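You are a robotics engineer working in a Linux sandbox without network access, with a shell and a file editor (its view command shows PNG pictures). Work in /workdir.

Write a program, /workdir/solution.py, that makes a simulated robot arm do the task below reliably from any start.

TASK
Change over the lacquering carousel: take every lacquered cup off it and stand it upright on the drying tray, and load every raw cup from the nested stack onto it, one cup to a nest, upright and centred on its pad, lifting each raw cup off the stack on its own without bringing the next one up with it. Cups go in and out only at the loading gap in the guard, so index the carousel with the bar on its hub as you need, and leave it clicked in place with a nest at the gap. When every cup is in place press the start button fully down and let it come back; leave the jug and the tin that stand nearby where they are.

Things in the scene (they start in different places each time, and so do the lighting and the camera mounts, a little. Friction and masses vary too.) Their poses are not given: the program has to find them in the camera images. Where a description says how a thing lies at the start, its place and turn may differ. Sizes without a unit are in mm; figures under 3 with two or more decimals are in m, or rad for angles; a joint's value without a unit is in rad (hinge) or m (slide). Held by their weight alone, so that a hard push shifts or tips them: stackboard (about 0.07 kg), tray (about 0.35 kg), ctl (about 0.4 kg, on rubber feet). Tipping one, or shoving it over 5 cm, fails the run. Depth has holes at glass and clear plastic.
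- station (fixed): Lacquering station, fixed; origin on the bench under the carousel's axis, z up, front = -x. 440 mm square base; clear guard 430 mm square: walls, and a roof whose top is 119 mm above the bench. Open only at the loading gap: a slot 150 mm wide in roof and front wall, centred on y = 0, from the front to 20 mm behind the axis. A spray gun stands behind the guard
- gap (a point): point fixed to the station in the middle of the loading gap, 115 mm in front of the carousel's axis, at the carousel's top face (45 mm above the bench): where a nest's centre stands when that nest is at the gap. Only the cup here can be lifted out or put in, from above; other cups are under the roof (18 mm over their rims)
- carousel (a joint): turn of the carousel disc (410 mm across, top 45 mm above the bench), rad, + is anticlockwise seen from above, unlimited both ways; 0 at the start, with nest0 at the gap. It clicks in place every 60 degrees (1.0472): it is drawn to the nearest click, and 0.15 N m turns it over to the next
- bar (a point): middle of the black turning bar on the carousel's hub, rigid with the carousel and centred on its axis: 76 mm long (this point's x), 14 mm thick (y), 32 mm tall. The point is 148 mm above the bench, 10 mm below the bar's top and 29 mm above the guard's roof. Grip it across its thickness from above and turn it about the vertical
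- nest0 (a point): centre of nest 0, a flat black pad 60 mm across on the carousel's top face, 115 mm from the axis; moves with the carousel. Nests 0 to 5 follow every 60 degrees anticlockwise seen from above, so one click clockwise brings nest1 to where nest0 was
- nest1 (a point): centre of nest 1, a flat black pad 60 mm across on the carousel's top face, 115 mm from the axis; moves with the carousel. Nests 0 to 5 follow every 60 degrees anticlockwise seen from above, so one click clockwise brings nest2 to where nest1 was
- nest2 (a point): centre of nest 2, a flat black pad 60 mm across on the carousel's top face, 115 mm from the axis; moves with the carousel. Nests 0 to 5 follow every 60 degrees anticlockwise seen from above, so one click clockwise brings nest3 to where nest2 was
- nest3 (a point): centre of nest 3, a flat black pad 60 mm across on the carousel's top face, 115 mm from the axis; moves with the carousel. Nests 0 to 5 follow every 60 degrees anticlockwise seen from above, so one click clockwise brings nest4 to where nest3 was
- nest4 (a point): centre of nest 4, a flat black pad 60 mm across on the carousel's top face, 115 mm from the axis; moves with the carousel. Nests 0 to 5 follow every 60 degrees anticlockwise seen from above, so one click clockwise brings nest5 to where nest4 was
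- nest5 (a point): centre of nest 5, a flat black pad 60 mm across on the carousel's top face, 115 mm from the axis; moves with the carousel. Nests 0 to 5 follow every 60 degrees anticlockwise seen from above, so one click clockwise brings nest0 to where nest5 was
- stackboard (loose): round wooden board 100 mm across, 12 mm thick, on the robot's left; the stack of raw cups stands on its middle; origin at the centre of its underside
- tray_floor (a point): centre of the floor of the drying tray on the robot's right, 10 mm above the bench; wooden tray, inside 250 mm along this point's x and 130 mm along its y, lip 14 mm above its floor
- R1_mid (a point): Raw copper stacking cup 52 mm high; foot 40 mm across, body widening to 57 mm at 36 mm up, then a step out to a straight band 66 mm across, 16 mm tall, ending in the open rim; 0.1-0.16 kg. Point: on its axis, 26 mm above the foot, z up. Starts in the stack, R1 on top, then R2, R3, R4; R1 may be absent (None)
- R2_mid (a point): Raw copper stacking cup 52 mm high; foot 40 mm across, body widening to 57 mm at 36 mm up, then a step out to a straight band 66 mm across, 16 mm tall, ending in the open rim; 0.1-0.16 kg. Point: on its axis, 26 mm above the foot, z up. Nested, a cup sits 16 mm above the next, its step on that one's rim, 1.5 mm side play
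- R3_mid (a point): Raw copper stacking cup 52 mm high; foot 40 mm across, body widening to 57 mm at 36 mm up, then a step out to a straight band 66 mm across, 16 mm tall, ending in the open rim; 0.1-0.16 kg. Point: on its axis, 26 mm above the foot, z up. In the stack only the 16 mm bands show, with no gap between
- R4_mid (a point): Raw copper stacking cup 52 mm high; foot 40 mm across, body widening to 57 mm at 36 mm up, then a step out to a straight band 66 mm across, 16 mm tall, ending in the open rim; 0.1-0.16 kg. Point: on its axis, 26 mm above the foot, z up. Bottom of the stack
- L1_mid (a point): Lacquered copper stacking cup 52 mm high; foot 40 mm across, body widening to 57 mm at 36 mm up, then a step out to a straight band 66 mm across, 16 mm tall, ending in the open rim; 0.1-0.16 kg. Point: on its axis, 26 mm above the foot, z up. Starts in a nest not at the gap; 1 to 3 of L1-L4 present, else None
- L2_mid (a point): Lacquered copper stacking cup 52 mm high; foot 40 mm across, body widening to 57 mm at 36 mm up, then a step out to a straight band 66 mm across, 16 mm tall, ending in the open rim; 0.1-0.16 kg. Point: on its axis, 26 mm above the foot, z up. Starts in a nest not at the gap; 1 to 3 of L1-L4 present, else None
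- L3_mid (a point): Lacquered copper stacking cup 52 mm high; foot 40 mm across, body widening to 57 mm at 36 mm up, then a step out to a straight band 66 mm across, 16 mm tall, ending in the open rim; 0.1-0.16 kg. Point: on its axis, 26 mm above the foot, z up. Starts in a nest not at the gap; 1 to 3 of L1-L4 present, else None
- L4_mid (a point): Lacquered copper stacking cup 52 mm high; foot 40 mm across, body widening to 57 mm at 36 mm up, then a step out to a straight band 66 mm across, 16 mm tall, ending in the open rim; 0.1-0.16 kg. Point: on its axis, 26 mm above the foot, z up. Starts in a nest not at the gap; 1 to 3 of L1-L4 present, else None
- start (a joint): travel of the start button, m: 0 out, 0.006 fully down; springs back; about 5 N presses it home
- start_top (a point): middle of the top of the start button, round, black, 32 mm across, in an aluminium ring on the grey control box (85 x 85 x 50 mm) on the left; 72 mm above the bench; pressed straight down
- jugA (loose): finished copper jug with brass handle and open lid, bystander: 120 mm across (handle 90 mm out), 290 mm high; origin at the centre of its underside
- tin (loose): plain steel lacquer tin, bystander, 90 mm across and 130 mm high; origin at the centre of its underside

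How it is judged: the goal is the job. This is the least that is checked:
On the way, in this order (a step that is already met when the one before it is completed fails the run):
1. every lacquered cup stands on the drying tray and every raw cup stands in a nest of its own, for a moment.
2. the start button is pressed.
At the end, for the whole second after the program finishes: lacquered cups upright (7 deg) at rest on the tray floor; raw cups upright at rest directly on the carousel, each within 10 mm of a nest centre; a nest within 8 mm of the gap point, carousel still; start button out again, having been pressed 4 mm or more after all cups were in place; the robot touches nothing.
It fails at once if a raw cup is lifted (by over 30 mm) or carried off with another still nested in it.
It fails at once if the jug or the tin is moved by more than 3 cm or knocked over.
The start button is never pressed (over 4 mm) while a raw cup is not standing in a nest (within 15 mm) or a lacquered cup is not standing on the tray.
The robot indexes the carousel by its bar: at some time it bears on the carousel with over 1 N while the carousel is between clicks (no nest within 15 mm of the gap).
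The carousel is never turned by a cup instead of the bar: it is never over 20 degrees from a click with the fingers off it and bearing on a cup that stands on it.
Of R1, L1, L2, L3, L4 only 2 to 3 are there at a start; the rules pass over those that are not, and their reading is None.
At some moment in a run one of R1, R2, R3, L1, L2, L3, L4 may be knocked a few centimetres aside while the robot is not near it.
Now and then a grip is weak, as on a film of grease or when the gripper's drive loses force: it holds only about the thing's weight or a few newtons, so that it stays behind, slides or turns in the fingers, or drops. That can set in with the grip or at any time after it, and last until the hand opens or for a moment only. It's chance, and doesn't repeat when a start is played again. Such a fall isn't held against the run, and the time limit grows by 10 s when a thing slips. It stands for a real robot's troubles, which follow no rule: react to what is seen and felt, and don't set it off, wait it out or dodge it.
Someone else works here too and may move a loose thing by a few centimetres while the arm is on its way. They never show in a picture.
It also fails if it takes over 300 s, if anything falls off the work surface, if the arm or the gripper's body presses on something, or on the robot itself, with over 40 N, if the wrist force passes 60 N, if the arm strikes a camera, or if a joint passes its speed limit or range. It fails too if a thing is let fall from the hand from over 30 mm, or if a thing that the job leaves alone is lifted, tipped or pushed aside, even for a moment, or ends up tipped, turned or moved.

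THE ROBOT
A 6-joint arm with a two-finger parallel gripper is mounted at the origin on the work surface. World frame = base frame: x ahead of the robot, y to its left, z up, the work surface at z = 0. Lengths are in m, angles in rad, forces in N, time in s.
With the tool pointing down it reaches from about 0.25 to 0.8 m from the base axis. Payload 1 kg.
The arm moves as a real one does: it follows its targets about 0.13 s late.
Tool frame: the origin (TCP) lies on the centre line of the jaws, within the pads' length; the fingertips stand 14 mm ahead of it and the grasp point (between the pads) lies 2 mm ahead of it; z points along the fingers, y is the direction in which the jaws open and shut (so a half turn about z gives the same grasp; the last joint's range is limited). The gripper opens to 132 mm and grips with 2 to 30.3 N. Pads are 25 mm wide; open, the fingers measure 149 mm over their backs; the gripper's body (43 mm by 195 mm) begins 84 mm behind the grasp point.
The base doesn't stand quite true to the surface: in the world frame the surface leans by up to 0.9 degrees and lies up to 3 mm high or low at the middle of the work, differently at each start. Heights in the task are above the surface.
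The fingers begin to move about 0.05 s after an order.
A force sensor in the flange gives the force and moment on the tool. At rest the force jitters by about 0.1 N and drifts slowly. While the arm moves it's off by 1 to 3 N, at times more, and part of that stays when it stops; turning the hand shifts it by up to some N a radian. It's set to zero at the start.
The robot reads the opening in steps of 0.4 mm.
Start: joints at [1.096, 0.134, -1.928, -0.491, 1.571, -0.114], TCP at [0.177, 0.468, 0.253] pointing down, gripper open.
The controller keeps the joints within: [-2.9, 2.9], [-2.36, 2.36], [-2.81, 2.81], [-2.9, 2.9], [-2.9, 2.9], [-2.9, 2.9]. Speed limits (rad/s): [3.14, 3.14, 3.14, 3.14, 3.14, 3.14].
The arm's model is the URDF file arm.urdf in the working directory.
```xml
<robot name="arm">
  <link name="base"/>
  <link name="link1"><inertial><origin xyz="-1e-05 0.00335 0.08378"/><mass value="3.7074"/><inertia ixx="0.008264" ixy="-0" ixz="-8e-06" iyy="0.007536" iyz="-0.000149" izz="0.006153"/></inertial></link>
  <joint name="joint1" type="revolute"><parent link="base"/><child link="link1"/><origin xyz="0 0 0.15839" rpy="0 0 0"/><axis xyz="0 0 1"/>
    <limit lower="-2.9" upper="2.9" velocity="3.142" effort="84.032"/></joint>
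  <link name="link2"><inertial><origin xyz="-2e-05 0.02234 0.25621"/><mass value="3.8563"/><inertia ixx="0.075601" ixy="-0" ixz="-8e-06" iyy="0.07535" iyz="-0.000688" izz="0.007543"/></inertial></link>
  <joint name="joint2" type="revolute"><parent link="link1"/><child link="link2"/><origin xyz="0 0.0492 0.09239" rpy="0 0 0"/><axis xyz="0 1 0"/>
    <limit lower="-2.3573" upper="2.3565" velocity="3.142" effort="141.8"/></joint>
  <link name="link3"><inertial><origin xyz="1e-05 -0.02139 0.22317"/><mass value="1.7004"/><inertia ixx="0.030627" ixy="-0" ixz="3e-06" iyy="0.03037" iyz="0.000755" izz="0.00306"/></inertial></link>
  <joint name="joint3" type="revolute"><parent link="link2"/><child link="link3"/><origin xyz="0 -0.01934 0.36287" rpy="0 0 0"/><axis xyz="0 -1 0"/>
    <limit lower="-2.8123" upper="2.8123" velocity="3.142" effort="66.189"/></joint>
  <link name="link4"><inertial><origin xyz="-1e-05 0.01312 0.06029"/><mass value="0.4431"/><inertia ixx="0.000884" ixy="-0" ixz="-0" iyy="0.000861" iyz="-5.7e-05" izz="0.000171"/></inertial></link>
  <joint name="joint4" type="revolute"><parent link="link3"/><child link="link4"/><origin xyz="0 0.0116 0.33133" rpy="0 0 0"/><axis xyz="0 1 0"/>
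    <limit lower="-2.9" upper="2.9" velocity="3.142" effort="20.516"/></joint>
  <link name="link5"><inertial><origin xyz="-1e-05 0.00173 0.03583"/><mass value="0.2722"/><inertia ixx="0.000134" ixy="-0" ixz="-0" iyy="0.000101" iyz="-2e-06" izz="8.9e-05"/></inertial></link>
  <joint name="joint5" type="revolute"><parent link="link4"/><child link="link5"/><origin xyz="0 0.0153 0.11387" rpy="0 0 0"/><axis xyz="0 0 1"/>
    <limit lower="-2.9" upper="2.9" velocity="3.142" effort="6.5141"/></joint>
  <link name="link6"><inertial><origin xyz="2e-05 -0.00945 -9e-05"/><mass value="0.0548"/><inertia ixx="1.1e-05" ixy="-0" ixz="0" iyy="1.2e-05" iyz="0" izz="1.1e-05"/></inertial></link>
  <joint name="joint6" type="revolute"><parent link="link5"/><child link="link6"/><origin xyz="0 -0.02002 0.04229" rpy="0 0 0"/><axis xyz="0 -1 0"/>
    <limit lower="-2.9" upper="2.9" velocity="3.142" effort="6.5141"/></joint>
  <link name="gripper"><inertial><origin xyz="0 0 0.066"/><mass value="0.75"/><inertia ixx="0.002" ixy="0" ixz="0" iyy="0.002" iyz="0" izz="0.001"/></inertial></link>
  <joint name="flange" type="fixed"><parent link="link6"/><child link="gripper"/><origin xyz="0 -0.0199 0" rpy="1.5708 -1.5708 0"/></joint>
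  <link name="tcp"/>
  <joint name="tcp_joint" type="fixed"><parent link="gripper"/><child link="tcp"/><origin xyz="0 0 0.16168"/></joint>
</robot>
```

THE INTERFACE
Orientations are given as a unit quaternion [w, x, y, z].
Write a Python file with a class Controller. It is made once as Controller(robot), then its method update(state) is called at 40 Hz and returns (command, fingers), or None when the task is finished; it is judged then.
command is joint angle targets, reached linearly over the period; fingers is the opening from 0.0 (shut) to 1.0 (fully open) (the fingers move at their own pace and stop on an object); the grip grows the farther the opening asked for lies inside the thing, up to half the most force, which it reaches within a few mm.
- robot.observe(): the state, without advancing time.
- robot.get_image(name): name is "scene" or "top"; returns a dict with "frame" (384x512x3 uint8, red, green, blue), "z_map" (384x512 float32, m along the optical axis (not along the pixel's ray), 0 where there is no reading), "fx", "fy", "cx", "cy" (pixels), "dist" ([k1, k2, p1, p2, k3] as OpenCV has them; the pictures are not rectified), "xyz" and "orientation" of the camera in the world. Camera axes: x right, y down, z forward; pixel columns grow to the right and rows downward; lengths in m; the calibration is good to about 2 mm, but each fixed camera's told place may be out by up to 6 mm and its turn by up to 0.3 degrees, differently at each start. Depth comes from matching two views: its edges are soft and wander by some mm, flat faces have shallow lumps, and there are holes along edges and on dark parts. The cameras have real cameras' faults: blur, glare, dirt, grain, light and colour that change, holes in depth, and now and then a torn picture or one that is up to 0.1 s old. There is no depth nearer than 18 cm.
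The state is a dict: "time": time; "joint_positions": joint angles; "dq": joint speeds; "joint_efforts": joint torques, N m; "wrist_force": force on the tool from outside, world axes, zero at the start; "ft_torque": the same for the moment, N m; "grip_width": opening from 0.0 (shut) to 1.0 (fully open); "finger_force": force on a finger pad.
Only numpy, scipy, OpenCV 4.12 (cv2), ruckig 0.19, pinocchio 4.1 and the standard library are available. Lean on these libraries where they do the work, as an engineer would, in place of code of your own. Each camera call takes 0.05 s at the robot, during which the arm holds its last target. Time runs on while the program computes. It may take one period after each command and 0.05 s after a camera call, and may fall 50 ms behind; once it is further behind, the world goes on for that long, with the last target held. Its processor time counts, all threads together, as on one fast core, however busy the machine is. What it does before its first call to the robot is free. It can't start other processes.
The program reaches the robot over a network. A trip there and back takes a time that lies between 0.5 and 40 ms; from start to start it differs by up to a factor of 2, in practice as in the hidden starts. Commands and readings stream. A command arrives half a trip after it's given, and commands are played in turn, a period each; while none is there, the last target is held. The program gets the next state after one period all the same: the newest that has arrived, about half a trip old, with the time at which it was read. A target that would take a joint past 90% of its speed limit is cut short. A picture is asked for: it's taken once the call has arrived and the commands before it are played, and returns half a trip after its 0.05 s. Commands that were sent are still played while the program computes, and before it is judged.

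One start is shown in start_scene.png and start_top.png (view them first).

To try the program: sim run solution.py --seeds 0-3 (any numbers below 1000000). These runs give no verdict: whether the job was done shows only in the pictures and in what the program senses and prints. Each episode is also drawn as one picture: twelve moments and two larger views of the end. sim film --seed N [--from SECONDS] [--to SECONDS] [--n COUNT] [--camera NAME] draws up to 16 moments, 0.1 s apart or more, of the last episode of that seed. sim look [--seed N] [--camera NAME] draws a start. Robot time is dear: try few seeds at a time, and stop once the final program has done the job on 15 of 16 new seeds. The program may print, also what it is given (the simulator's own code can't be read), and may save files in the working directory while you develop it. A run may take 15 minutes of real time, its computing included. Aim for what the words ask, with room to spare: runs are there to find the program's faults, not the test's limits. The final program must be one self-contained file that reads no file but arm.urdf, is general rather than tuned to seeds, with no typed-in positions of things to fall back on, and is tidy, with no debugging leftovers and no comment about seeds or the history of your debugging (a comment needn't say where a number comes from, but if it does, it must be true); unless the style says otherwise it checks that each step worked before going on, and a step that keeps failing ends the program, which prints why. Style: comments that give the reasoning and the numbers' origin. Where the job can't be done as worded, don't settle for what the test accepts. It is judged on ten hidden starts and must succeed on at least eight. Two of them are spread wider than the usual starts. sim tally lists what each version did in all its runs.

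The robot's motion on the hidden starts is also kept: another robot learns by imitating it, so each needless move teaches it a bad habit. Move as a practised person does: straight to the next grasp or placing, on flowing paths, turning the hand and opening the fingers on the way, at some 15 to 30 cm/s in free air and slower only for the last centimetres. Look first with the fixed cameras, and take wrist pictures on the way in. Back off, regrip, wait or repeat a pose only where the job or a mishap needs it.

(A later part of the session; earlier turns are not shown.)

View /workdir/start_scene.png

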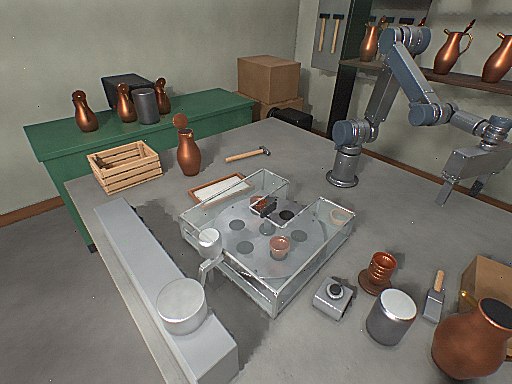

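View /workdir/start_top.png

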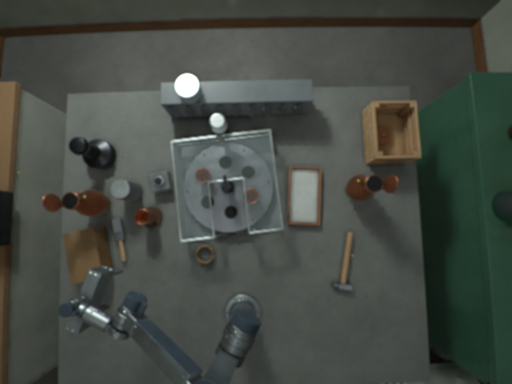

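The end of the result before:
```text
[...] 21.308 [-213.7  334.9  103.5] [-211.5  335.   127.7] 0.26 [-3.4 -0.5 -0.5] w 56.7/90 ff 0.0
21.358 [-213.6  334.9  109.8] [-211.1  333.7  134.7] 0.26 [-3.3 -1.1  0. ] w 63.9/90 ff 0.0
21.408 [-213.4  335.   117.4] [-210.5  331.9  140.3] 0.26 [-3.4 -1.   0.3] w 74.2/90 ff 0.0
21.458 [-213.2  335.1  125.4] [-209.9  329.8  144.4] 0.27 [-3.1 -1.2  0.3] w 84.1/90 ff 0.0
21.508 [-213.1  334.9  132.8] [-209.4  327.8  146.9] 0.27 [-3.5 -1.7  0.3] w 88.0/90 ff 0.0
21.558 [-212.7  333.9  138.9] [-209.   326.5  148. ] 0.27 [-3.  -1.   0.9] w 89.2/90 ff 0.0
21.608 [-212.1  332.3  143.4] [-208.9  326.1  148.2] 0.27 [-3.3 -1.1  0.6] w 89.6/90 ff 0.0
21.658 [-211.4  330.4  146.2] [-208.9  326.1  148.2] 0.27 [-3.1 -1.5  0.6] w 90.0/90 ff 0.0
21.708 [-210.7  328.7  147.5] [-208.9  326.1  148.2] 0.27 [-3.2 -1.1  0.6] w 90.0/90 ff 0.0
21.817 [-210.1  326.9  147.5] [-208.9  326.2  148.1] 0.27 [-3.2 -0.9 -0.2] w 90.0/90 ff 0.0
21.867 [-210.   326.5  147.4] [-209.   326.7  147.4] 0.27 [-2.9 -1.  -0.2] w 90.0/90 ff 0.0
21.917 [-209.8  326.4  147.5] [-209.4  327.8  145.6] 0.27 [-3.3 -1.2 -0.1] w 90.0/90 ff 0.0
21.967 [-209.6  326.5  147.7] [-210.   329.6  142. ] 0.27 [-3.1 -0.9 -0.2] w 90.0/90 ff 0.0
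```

```bash
cd /workdir && md5sum solution.py; sim run solution.py --seeds 400-403
```

```text
354cd7258d06f071a9f27e3c7fae6ee9  solution.py
seed 400: ran (75.47 s, 1.32 s of it while the program computed)
  peaks (forces smoothed over 0.04 s; joint_speed as a share of its limit): {'wrist_N': 24.2, 'joint_speed': 0.47}; upsets: ['R3 knocked at 59.9 s']
  printed:
       0.3 s  4 raw cups, 2 lacquered
       7.0 s  raw cup set in a nest
      10.7 s  carousel turned by 1 clicks
      16.4 s  lacquered cup set on the tray
      21.6 s  a cup slipped out of the fingers
      24.2 s  a cup slipped out of the fingers
      29.7 s  raw cup set in a nest
      34.2 s  carousel turned by -2 clicks
      40.1 s  lacquered cup set on the tray
      48.2 s  raw cup set in a nest
      51.9 s  carousel turned by -1 clicks
      58.2 s  raw cup set in a nest
      61.0 s  a cup is not in place
      65.7 s  carousel turned by 1 clicks
      69.5 s  raw cup set in a nest
      73.9 s  start button pressed
      73.9 s  finished
seed 401: ran (49.81 s, 1.11 s of it while the program computed)
  peaks (forces smoothed over 0.04 s; joint_speed as a share of its limit): {'wrist_N': 19.99, 'joint_speed': 0.5}; upsets: ['tray was moved 19 mm at 14.7 s']
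  printed:
       0.3 s  3 raw cups, 2 lacquered
       6.7 s  raw cup set in a nest
      10.3 s  carousel turned by -1 clicks
      14.9 s  the thing under the hand has moved
      17.0 s  lacquered cup set on the tray
      24.6 s  raw cup set in a nest
      29.9 s  carousel turned by 3 clicks
      36.1 s  lacquered cup set on the tray
      43.8 s  raw cup set in a nest
      48.3 s  start button pressed
      48.3 s  finished
seed 402: ran (50.31 s, 1.22 s of it while the program computed)
  peaks (forces smoothed over 0.04 s; joint_speed as a share of its limit): {'wrist_N': 24.39, 'joint_speed': 0.7}; upsets: ['tray was moved 20 mm at 24.0 s']
  printed:
       0.3 s  4 raw cups, 1 lacquered
       6.9 s  raw cup set in a nest
      10.6 s  carousel turned by -1 clicks
      16.8 s  raw cup set in a nest
      20.6 s  carousel turned by -1 clicks
      24.8 s  the thing under the hand has moved
      26.9 s  lacquered cup set on the tray
      34.4 s  raw cup set in a nest
      38.2 s  carousel turned by -1 clicks
      44.3 s  raw cup set in a nest
      48.8 s  start button pressed
      48.8 s  finished
seed 403: ran (60.1 s, 1.22 s of it while the program computed)
  peaks (forces smoothed over 0.04 s; joint_speed as a share of its limit): {'wrist_N': 34.13, 'joint_speed': 0.49}; upsets: ['R2 knocked at 8.3 s', 'tray was moved 28 mm at 15.0 s']
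  printed:
       0.3 s  4 raw cups, 2 lacquered
       7.6 s  raw cup set in a nest
      11.2 s  carousel turned by 1 clicks
      15.6 s  the thing under the hand has moved
      17.8 s  lacquered cup set on the tray
      26.0 s  raw cup set in a nest
      29.8 s  carousel turned by 1 clicks
      35.6 s  lacquered cup set on the tray
      44.0 s  raw cup set in a nest
      47.6 s  carousel turned by 1 clicks
      54.3 s  raw cup set in a nest
      58.6 s  start button pressed
      58.6 s  finished
seed 400 drawn, picture: /workdir/pics/film_76_400.png
seed 401 drawn, picture: /workdir/pics/film_76_401.png
seed 402 drawn, picture: /workdir/pics/film_76_402.png
seed 403 drawn, picture: /workdir/pics/film_76_403.png
4 run
```

```bash
cd /workdir && cat > ends.py <<'E'
import sys,glob,cv2,numpy as np,os
T=[]
for s in sys.argv[1:]:
    f=max(glob.glob('pics/film_*_%s.png'%s),key=os.path.getmtime); im=cv2.imread(f)[675:]
    a=cv2.resize(im[110:320,150:470],None,fx=1.6,fy=1.6,interpolation=cv2.INTER_CUBIC); b=cv2.resize(im[160:370,750:1090],None,fx=1.6,fy=1.6,interpolation=cv2.INTER_CUBIC)
    t=np.hstack([a,b]); cv2.putText(t,s,(5,25),0,.9,(0,255,255),2); T.append(t)
cv2.imwrite('pics/e.png',np.vstack([np.hstack(T[i:i+2]) for i in range(0,len(T),2)]))
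E
python3 ends.py 400 401 402 403; sim film --seed 400 --from 20.8 --to 27 --n 16
```

View /workdir/pics/e.png

```text
picture: /workdir/pics/part_3_400.png
```

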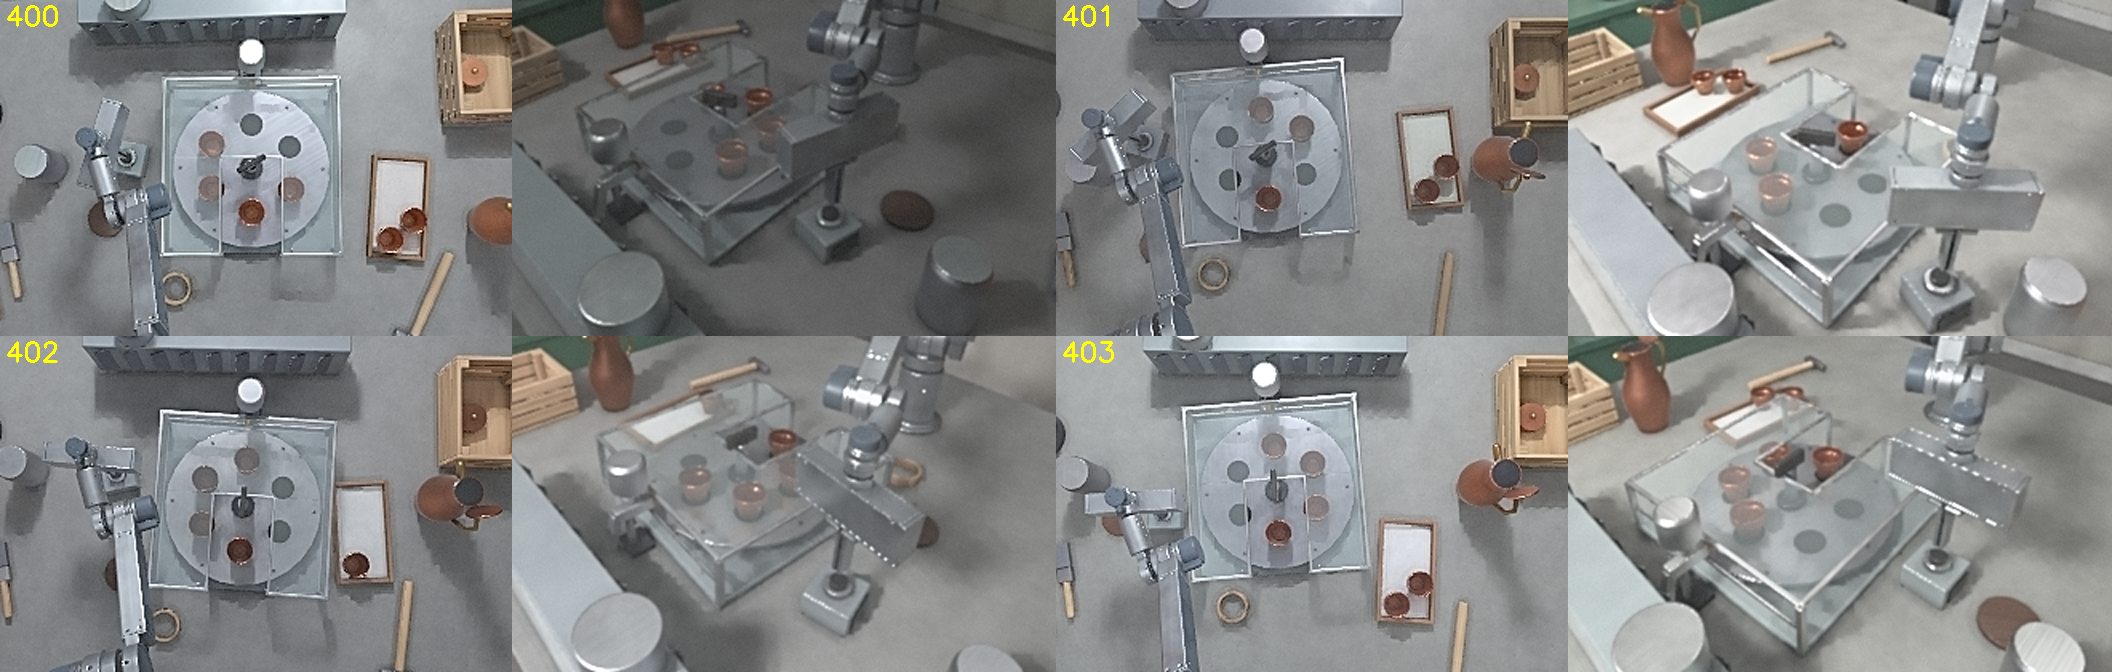

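```bash
cd /workdir && sim run solution.py --seeds 404-409 | grep -v 'turned by\|drawn'; python3 ends.py 404 405 406 407 408 409
```

View /workdir/pics/e.png

```text
seed 404: ran (52.57 s, 1.07 s of it while the program computed)
  peaks (forces smoothed over 0.04 s; joint_speed as a share of its limit): {'wrist_N': 35.2, 'joint_speed': 0.47}; upsets: ['tray was moved 27 mm at 15.3 s']
  printed:
       0.3 s  3 raw cups, 2 lacquered
       7.3 s  raw cup set in a nest
      15.6 s  the thing under the hand has moved
      17.7 s  lacquered cup set on the tray
      26.5 s  raw cup set in a nest
      38.1 s  lacquered cup set on the tray
      46.7 s  raw cup set in a nest
      51.0 s  start button pressed
      51.0 s  finished
seed 405: ran (54.64 s, 1.64 s of it while the program computed)
  peaks (forces smoothed over 0.04 s; joint_speed as a share of its limit): {'wrist_N': 31.57, 'joint_speed': 0.53}
  printed:
       0.3 s  3 raw cups, 2 lacquered
       6.6 s  raw cup set in a nest
      15.9 s  lacquered cup set on the tray
      23.2 s  raw cup set in a nest
      31.3 s  a cup slipped out of the fingers
      34.6 s  found it standing
      41.3 s  lacquered cup set on the tray
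      48.7 s  raw cup set in a nest
      53.1 s  start button pressed
      53.1 s  finished
seed 406: ran (48.36 s, 0.86 s of it while the program computed)
  peaks (forces smoothed over 0.04 s; joint_speed as a share of its limit): {'wrist_N': 26.96, 'joint_speed': 0.49}; upsets: ['L3 knocked at 35.8 s']
  printed:
       0.3 s  3 raw cups, 2 lacquered
       6.4 s  raw cup set in a nest
      15.7 s  lacquered cup set on the tray
      23.4 s  raw cup set in a nest
      34.6 s  lacquered cup set on the tray
      42.3 s  raw cup set in a nest
      46.8 s  start button pressed
      46.8 s  finished
seed 407: ran (57.79 s, 1.74 s of it while the program computed)
  peaks (forces smoothed over 0.04 s; joint_speed as a share of its limit): {'wrist_N': 22.39, 'joint_speed': 0.5}; upsets: ['L1 knocked at 47.5 s']
  printed:
       0.3 s  3 raw cups, 2 lacquered
       7.2 s  raw cup set in a nest
      17.0 s  lacquered cup set on the tray
      25.6 s  raw cup set in a nest
      33.0 s  a cup slipped out of the fingers
      36.1 s  found it standing
      43.4 s  lacquered cup set on the tray
      51.7 s  raw cup set in a nest
      56.3 s  start button pressed
      56.3 s  finished
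seed 408: ran (60.83 s, 0.79 s of it while the program computed)
  peaks (forces smoothed over 0.04 s; joint_speed as a share of its limit): {'wrist_N': 25.15, 'joint_speed': 0.71}; upsets: ['tray was moved 26 mm at 14.6 s', 'R2 knocked at 41.3 s']
  printed:
       0.3 s  4 raw cups, 1 lacquered
       7.3 s  raw cup set in a nest
      15.3 s  the thing under the hand has moved
      17.5 s  lacquered cup set on the tray
      25.6 s  raw cup set in a nest
      36.2 s  raw cup set in a nest
      46.4 s  raw cup set in a nest
      54.7 s  raw cup set in a nest
      59.3 s  start button pressed
      59.3 s  finished
seed 409: ran (53.13 s, 1.18 s of it while the program computed)
  peaks (forces smoothed over 0.04 s; joint_speed as a share of its limit): {'wrist_N': 36.41, 'joint_speed': 0.48}
  printed:
       0.4 s  4 raw cups, 1 lacquered
       7.2 s  raw cup set in a nest
      16.6 s  lacquered cup set on the tray
      25.3 s  raw cup set in a nest
      36.5 s  raw cup set in a nest
      47.3 s  raw cup set in a nest
      51.6 s  start button pressed
      51.6 s  finished
6 run
```

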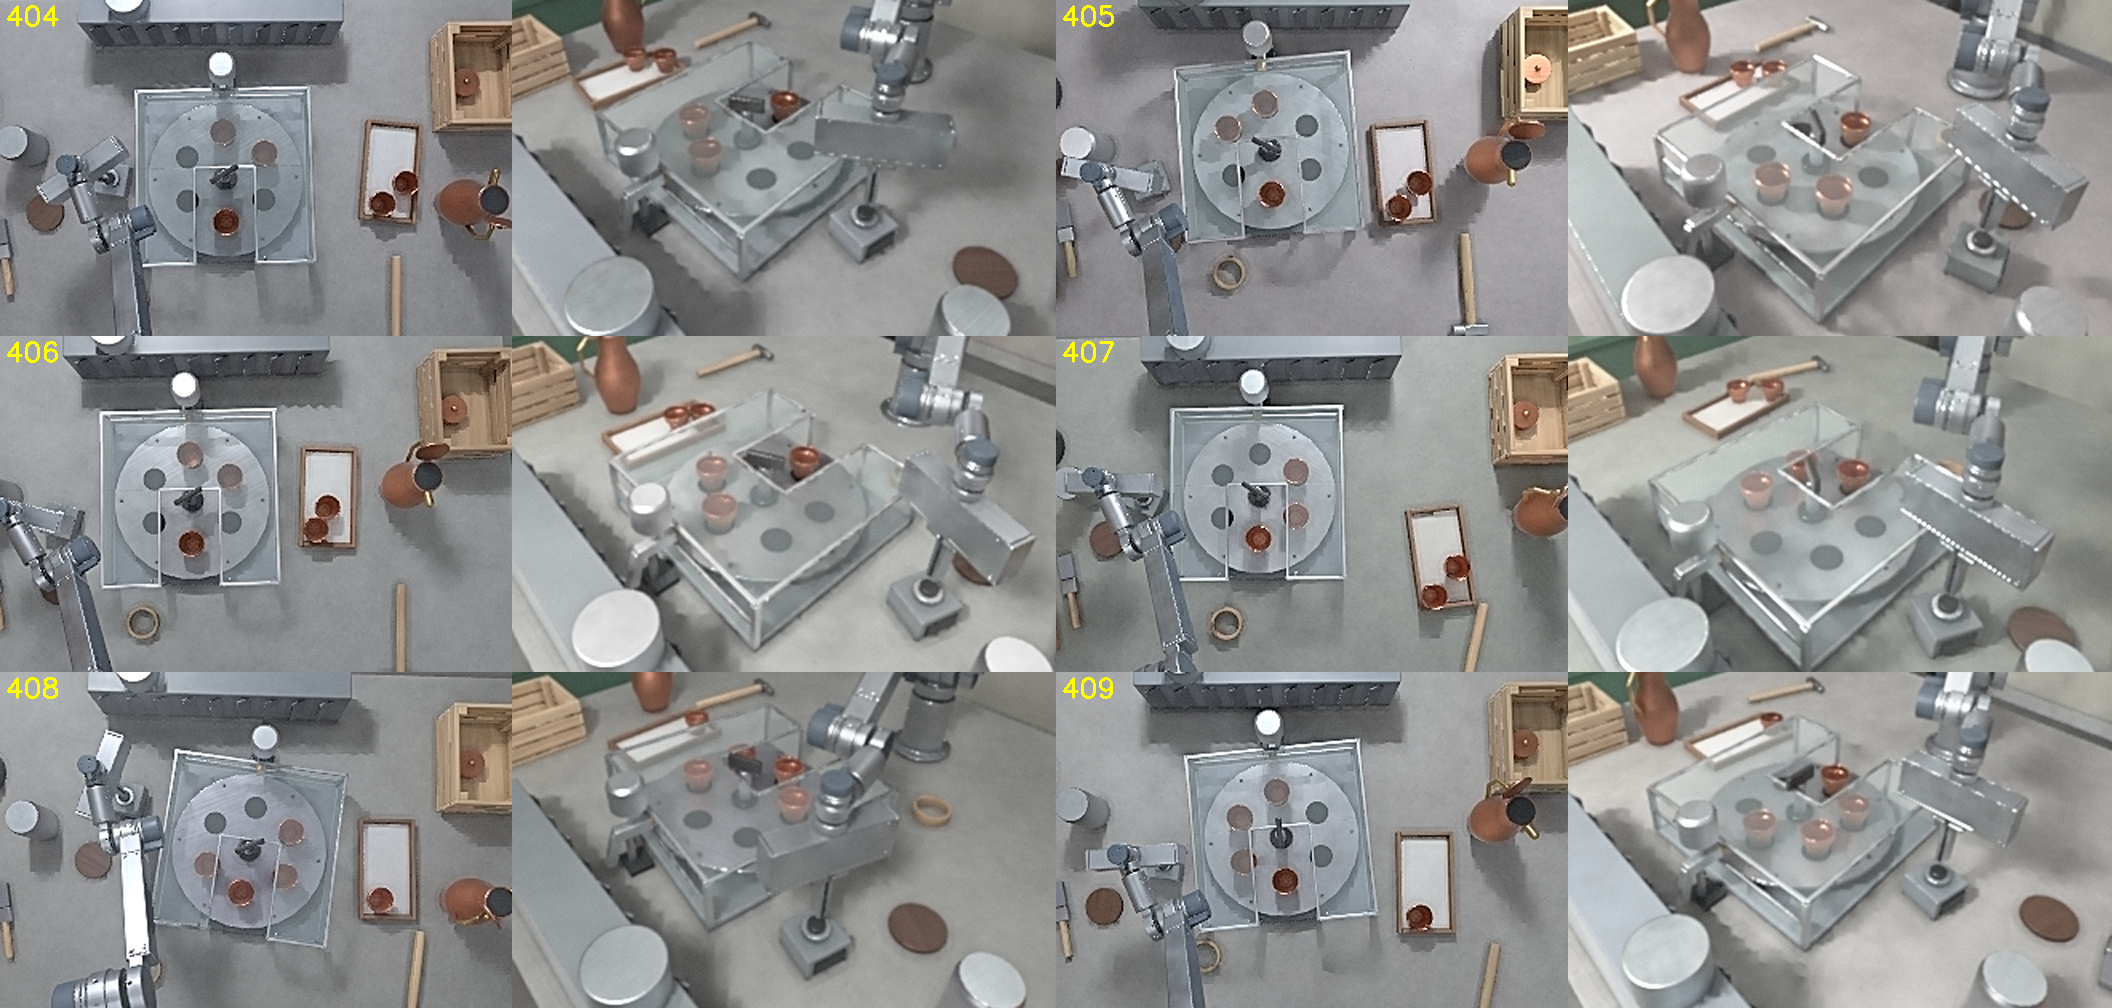

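```bash
cd /workdir && sim run solution.py --seeds 410-415 | grep -v 'turned by\|drawn'; python3 ends.py 410 411 412 413 414 415; sim tally | tail -8
```

View /workdir/pics/e.png

```text
seed 410: ran (52.26 s, 1.25 s of it while the program computed)
  peaks (forces smoothed over 0.04 s; joint_speed as a share of its limit): {'wrist_N': 25.78, 'joint_speed': 0.5}
  printed:
       0.3 s  3 raw cups, 2 lacquered
       7.3 s  raw cup set in a nest
      16.5 s  lacquered cup set on the tray
      22.0 s  a cup slipped out of the fingers
      27.9 s  raw cup set in a nest
      37.4 s  lacquered cup set on the tray
      45.9 s  raw cup set in a nest
      50.7 s  start button pressed
      50.7 s  finished
seed 411: ran (49.72 s, 0.8 s of it while the program computed)
  peaks (forces smoothed over 0.04 s; joint_speed as a share of its limit): {'wrist_N': 22.78, 'joint_speed': 0.46}; upsets: ['tray was moved 29 mm at 14.9 s', 'R3 knocked at 15.9 s']
  printed:
       0.3 s  3 raw cups, 1 lacquered
       7.3 s  raw cup set in a nest
      15.2 s  the thing under the hand has moved
      17.4 s  lacquered cup set on the tray
      25.5 s  raw cup set in a nest
      35.8 s  lacquered cup set on the tray
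      43.7 s  raw cup set in a nest
      48.2 s  start button pressed
      48.2 s  finished
seed 412: ran (59.48 s, 1.68 s of it while the program computed)
  peaks (forces smoothed over 0.04 s; joint_speed as a share of its limit): {'wrist_N': 24.47, 'joint_speed': 0.51}; upsets: ['L4 knocked at 17.6 s']
  printed:
       0.3 s  3 raw cups, 3 lacquered
       6.9 s  raw cup set in a nest
      16.4 s  lacquered cup set on the tray
      23.8 s  raw cup set in a nest
      34.2 s  lacquered cup set on the tray
      41.6 s  raw cup set in a nest
      51.6 s  lacquered cup set on the tray
      57.9 s  start button pressed
      57.9 s  finished
seed 413: ran (57.58 s, 0.94 s of it while the program computed)
  peaks (forces smoothed over 0.04 s; joint_speed as a share of its limit): {'wrist_N': 25.33, 'joint_speed': 0.4}; upsets: ['tray was moved 29 mm at 14.3 s']
  printed:
       0.3 s  4 raw cups, 2 lacquered
       6.7 s  raw cup set in a nest
      14.7 s  the thing under the hand has moved
      16.8 s  lacquered cup set on the tray
      24.2 s  raw cup set in a nest
      33.8 s  lacquered cup set on the tray
      41.4 s  raw cup set in a nest
      51.1 s  raw cup set in a nest
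      56.0 s  start button pressed
      56.0 s  finished
seed 414: ran (65.94 s, 1.41 s of it while the program computed)
  peaks (forces smoothed over 0.04 s; joint_speed as a share of its limit): {'wrist_N': 23.77, 'joint_speed': 0.71}; upsets: ['R2 knocked at 42.0 s']
  printed:
       0.3 s  4 raw cups, 1 lacquered
       7.0 s  raw cup set in a nest
      17.7 s  raw cup set in a nest
      27.1 s  lacquered cup set on the tray
      35.1 s  raw cup set in a nest
      45.4 s  raw cup set in a nest
      49.0 s  a cup is not in place
      59.3 s  raw cup set in a nest
      64.4 s  start button pressed
      64.4 s  finished
seed 415: ran (59.21 s, 1.52 s of it while the program computed)
  peaks (forces smoothed over 0.04 s; joint_speed as a share of its limit): {'wrist_N': 20.57, 'joint_speed': 0.53}; upsets: ['L4 knocked at 31.0 s']
  printed:
       0.3 s  4 raw cups, 2 lacquered
       7.2 s  raw cup set in a nest
      16.4 s  lacquered cup set on the tray
      24.2 s  raw cup set in a nest
      34.5 s  lacquered cup set on the tray
      42.4 s  raw cup set in a nest
      52.4 s  raw cup set in a nest
      57.6 s  start button pressed
      57.6 s  finished
6 run
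version 14, solution.py: 4 runs, on seeds 100-103; peak wrist force 28 N, highest fall 0 mm, largest shift of a thing to be left alone 0 mm
version 15, devsol.py: 1 runs, on seeds 102; peak wrist force 28 N, highest fall 0 mm, largest shift of a thing to be left alone 0 mm
version 16, solution.py: 4 runs, on seeds 200-203; peak wrist force 29 N, highest fall 0 mm, largest shift of a thing to be left alone 0 mm
version 17, devsol.py: 3 runs, on seeds 203,300,303; peak wrist force 30 N, highest fall 0 mm, largest shift of a thing to be left alone 0 mm
version 18, solution.py: 4 runs, on seeds 300-303; peak wrist force 30 N, highest fall 0 mm, largest shift of a thing to be left alone 0 mm
version 19, devsol.py: 4 runs, on seeds 300-303; peak wrist force 29 N, highest fall 0 mm, largest shift of a thing to be left alone 0 mm
version 20, devsol.py: 2 runs, on seeds 303-304; peak wrist force 27 N, highest fall 0 mm, largest shift of a thing to be left alone 0 mm
version 21, solution.py as it stands: 16 runs, on seeds 400-415; peak wrist force 36 N, highest fall 0 mm, largest shift of a thing to be left alone 0 mm
```

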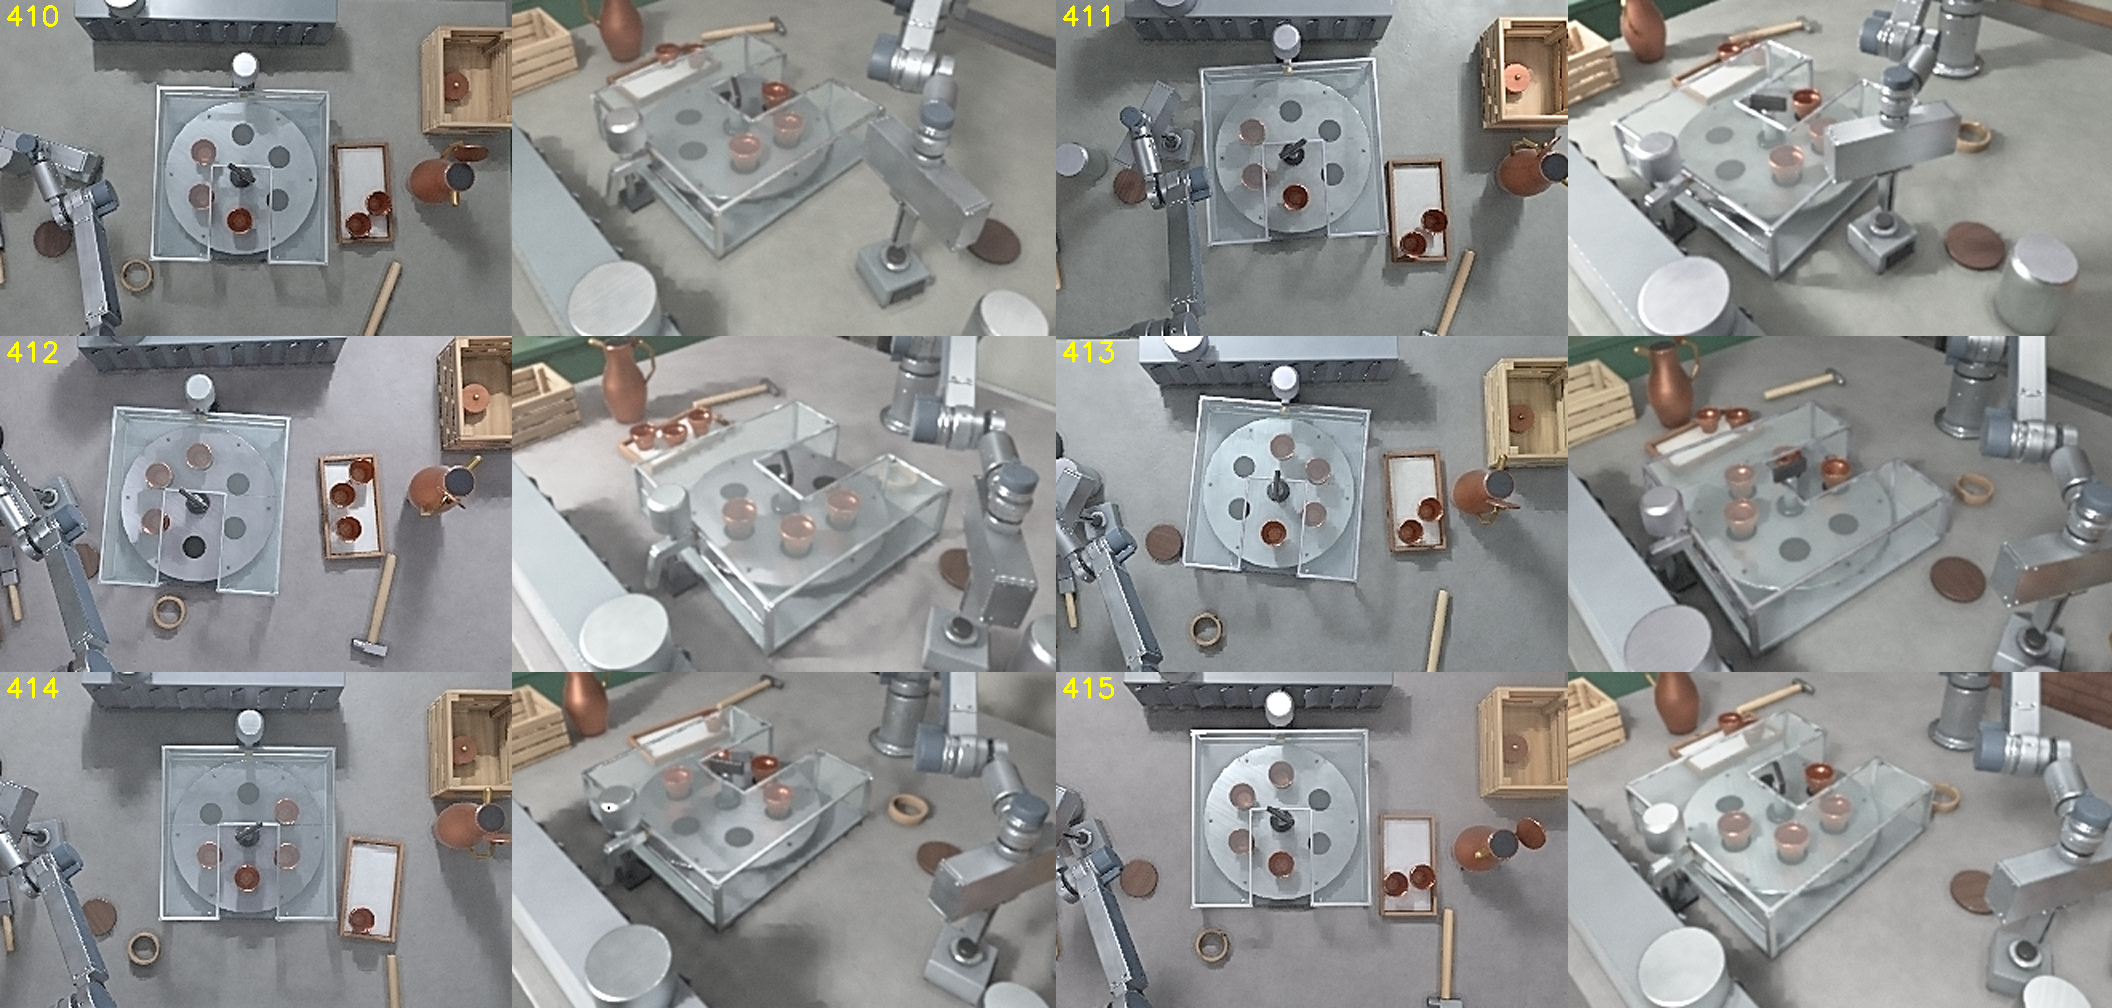

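```bash
cd /workdir && md5sum solution.py; python3 -m pyflakes solution.py; grep -niE 'seed|debug|pickle|open\(|todo|HOOK' solution.py; grep -n '^import\|^from\|print(' solution.py; wc -l solution.py
```

```text
354cd7258d06f071a9f27e3c7fae6ee9  solution.py
7:from what was last seen, so a knocked, moved or dropped thing just changes the next step.
11:import itertools
12:from dataclasses import dataclass
14:import cv2
15:import numpy as np
16:import pinocchio as pin
17:import ruckig
18:from scipy.optimize import least_squares
19:from scipy.spatial import cKDTree
1293:            print(f'stopped: {failure}')
1297:        print(f'{self.hand.state["time"]:6.1f} s  {text}')
1314:                print(f'{failure}; looking again')
1858 solution.py
```

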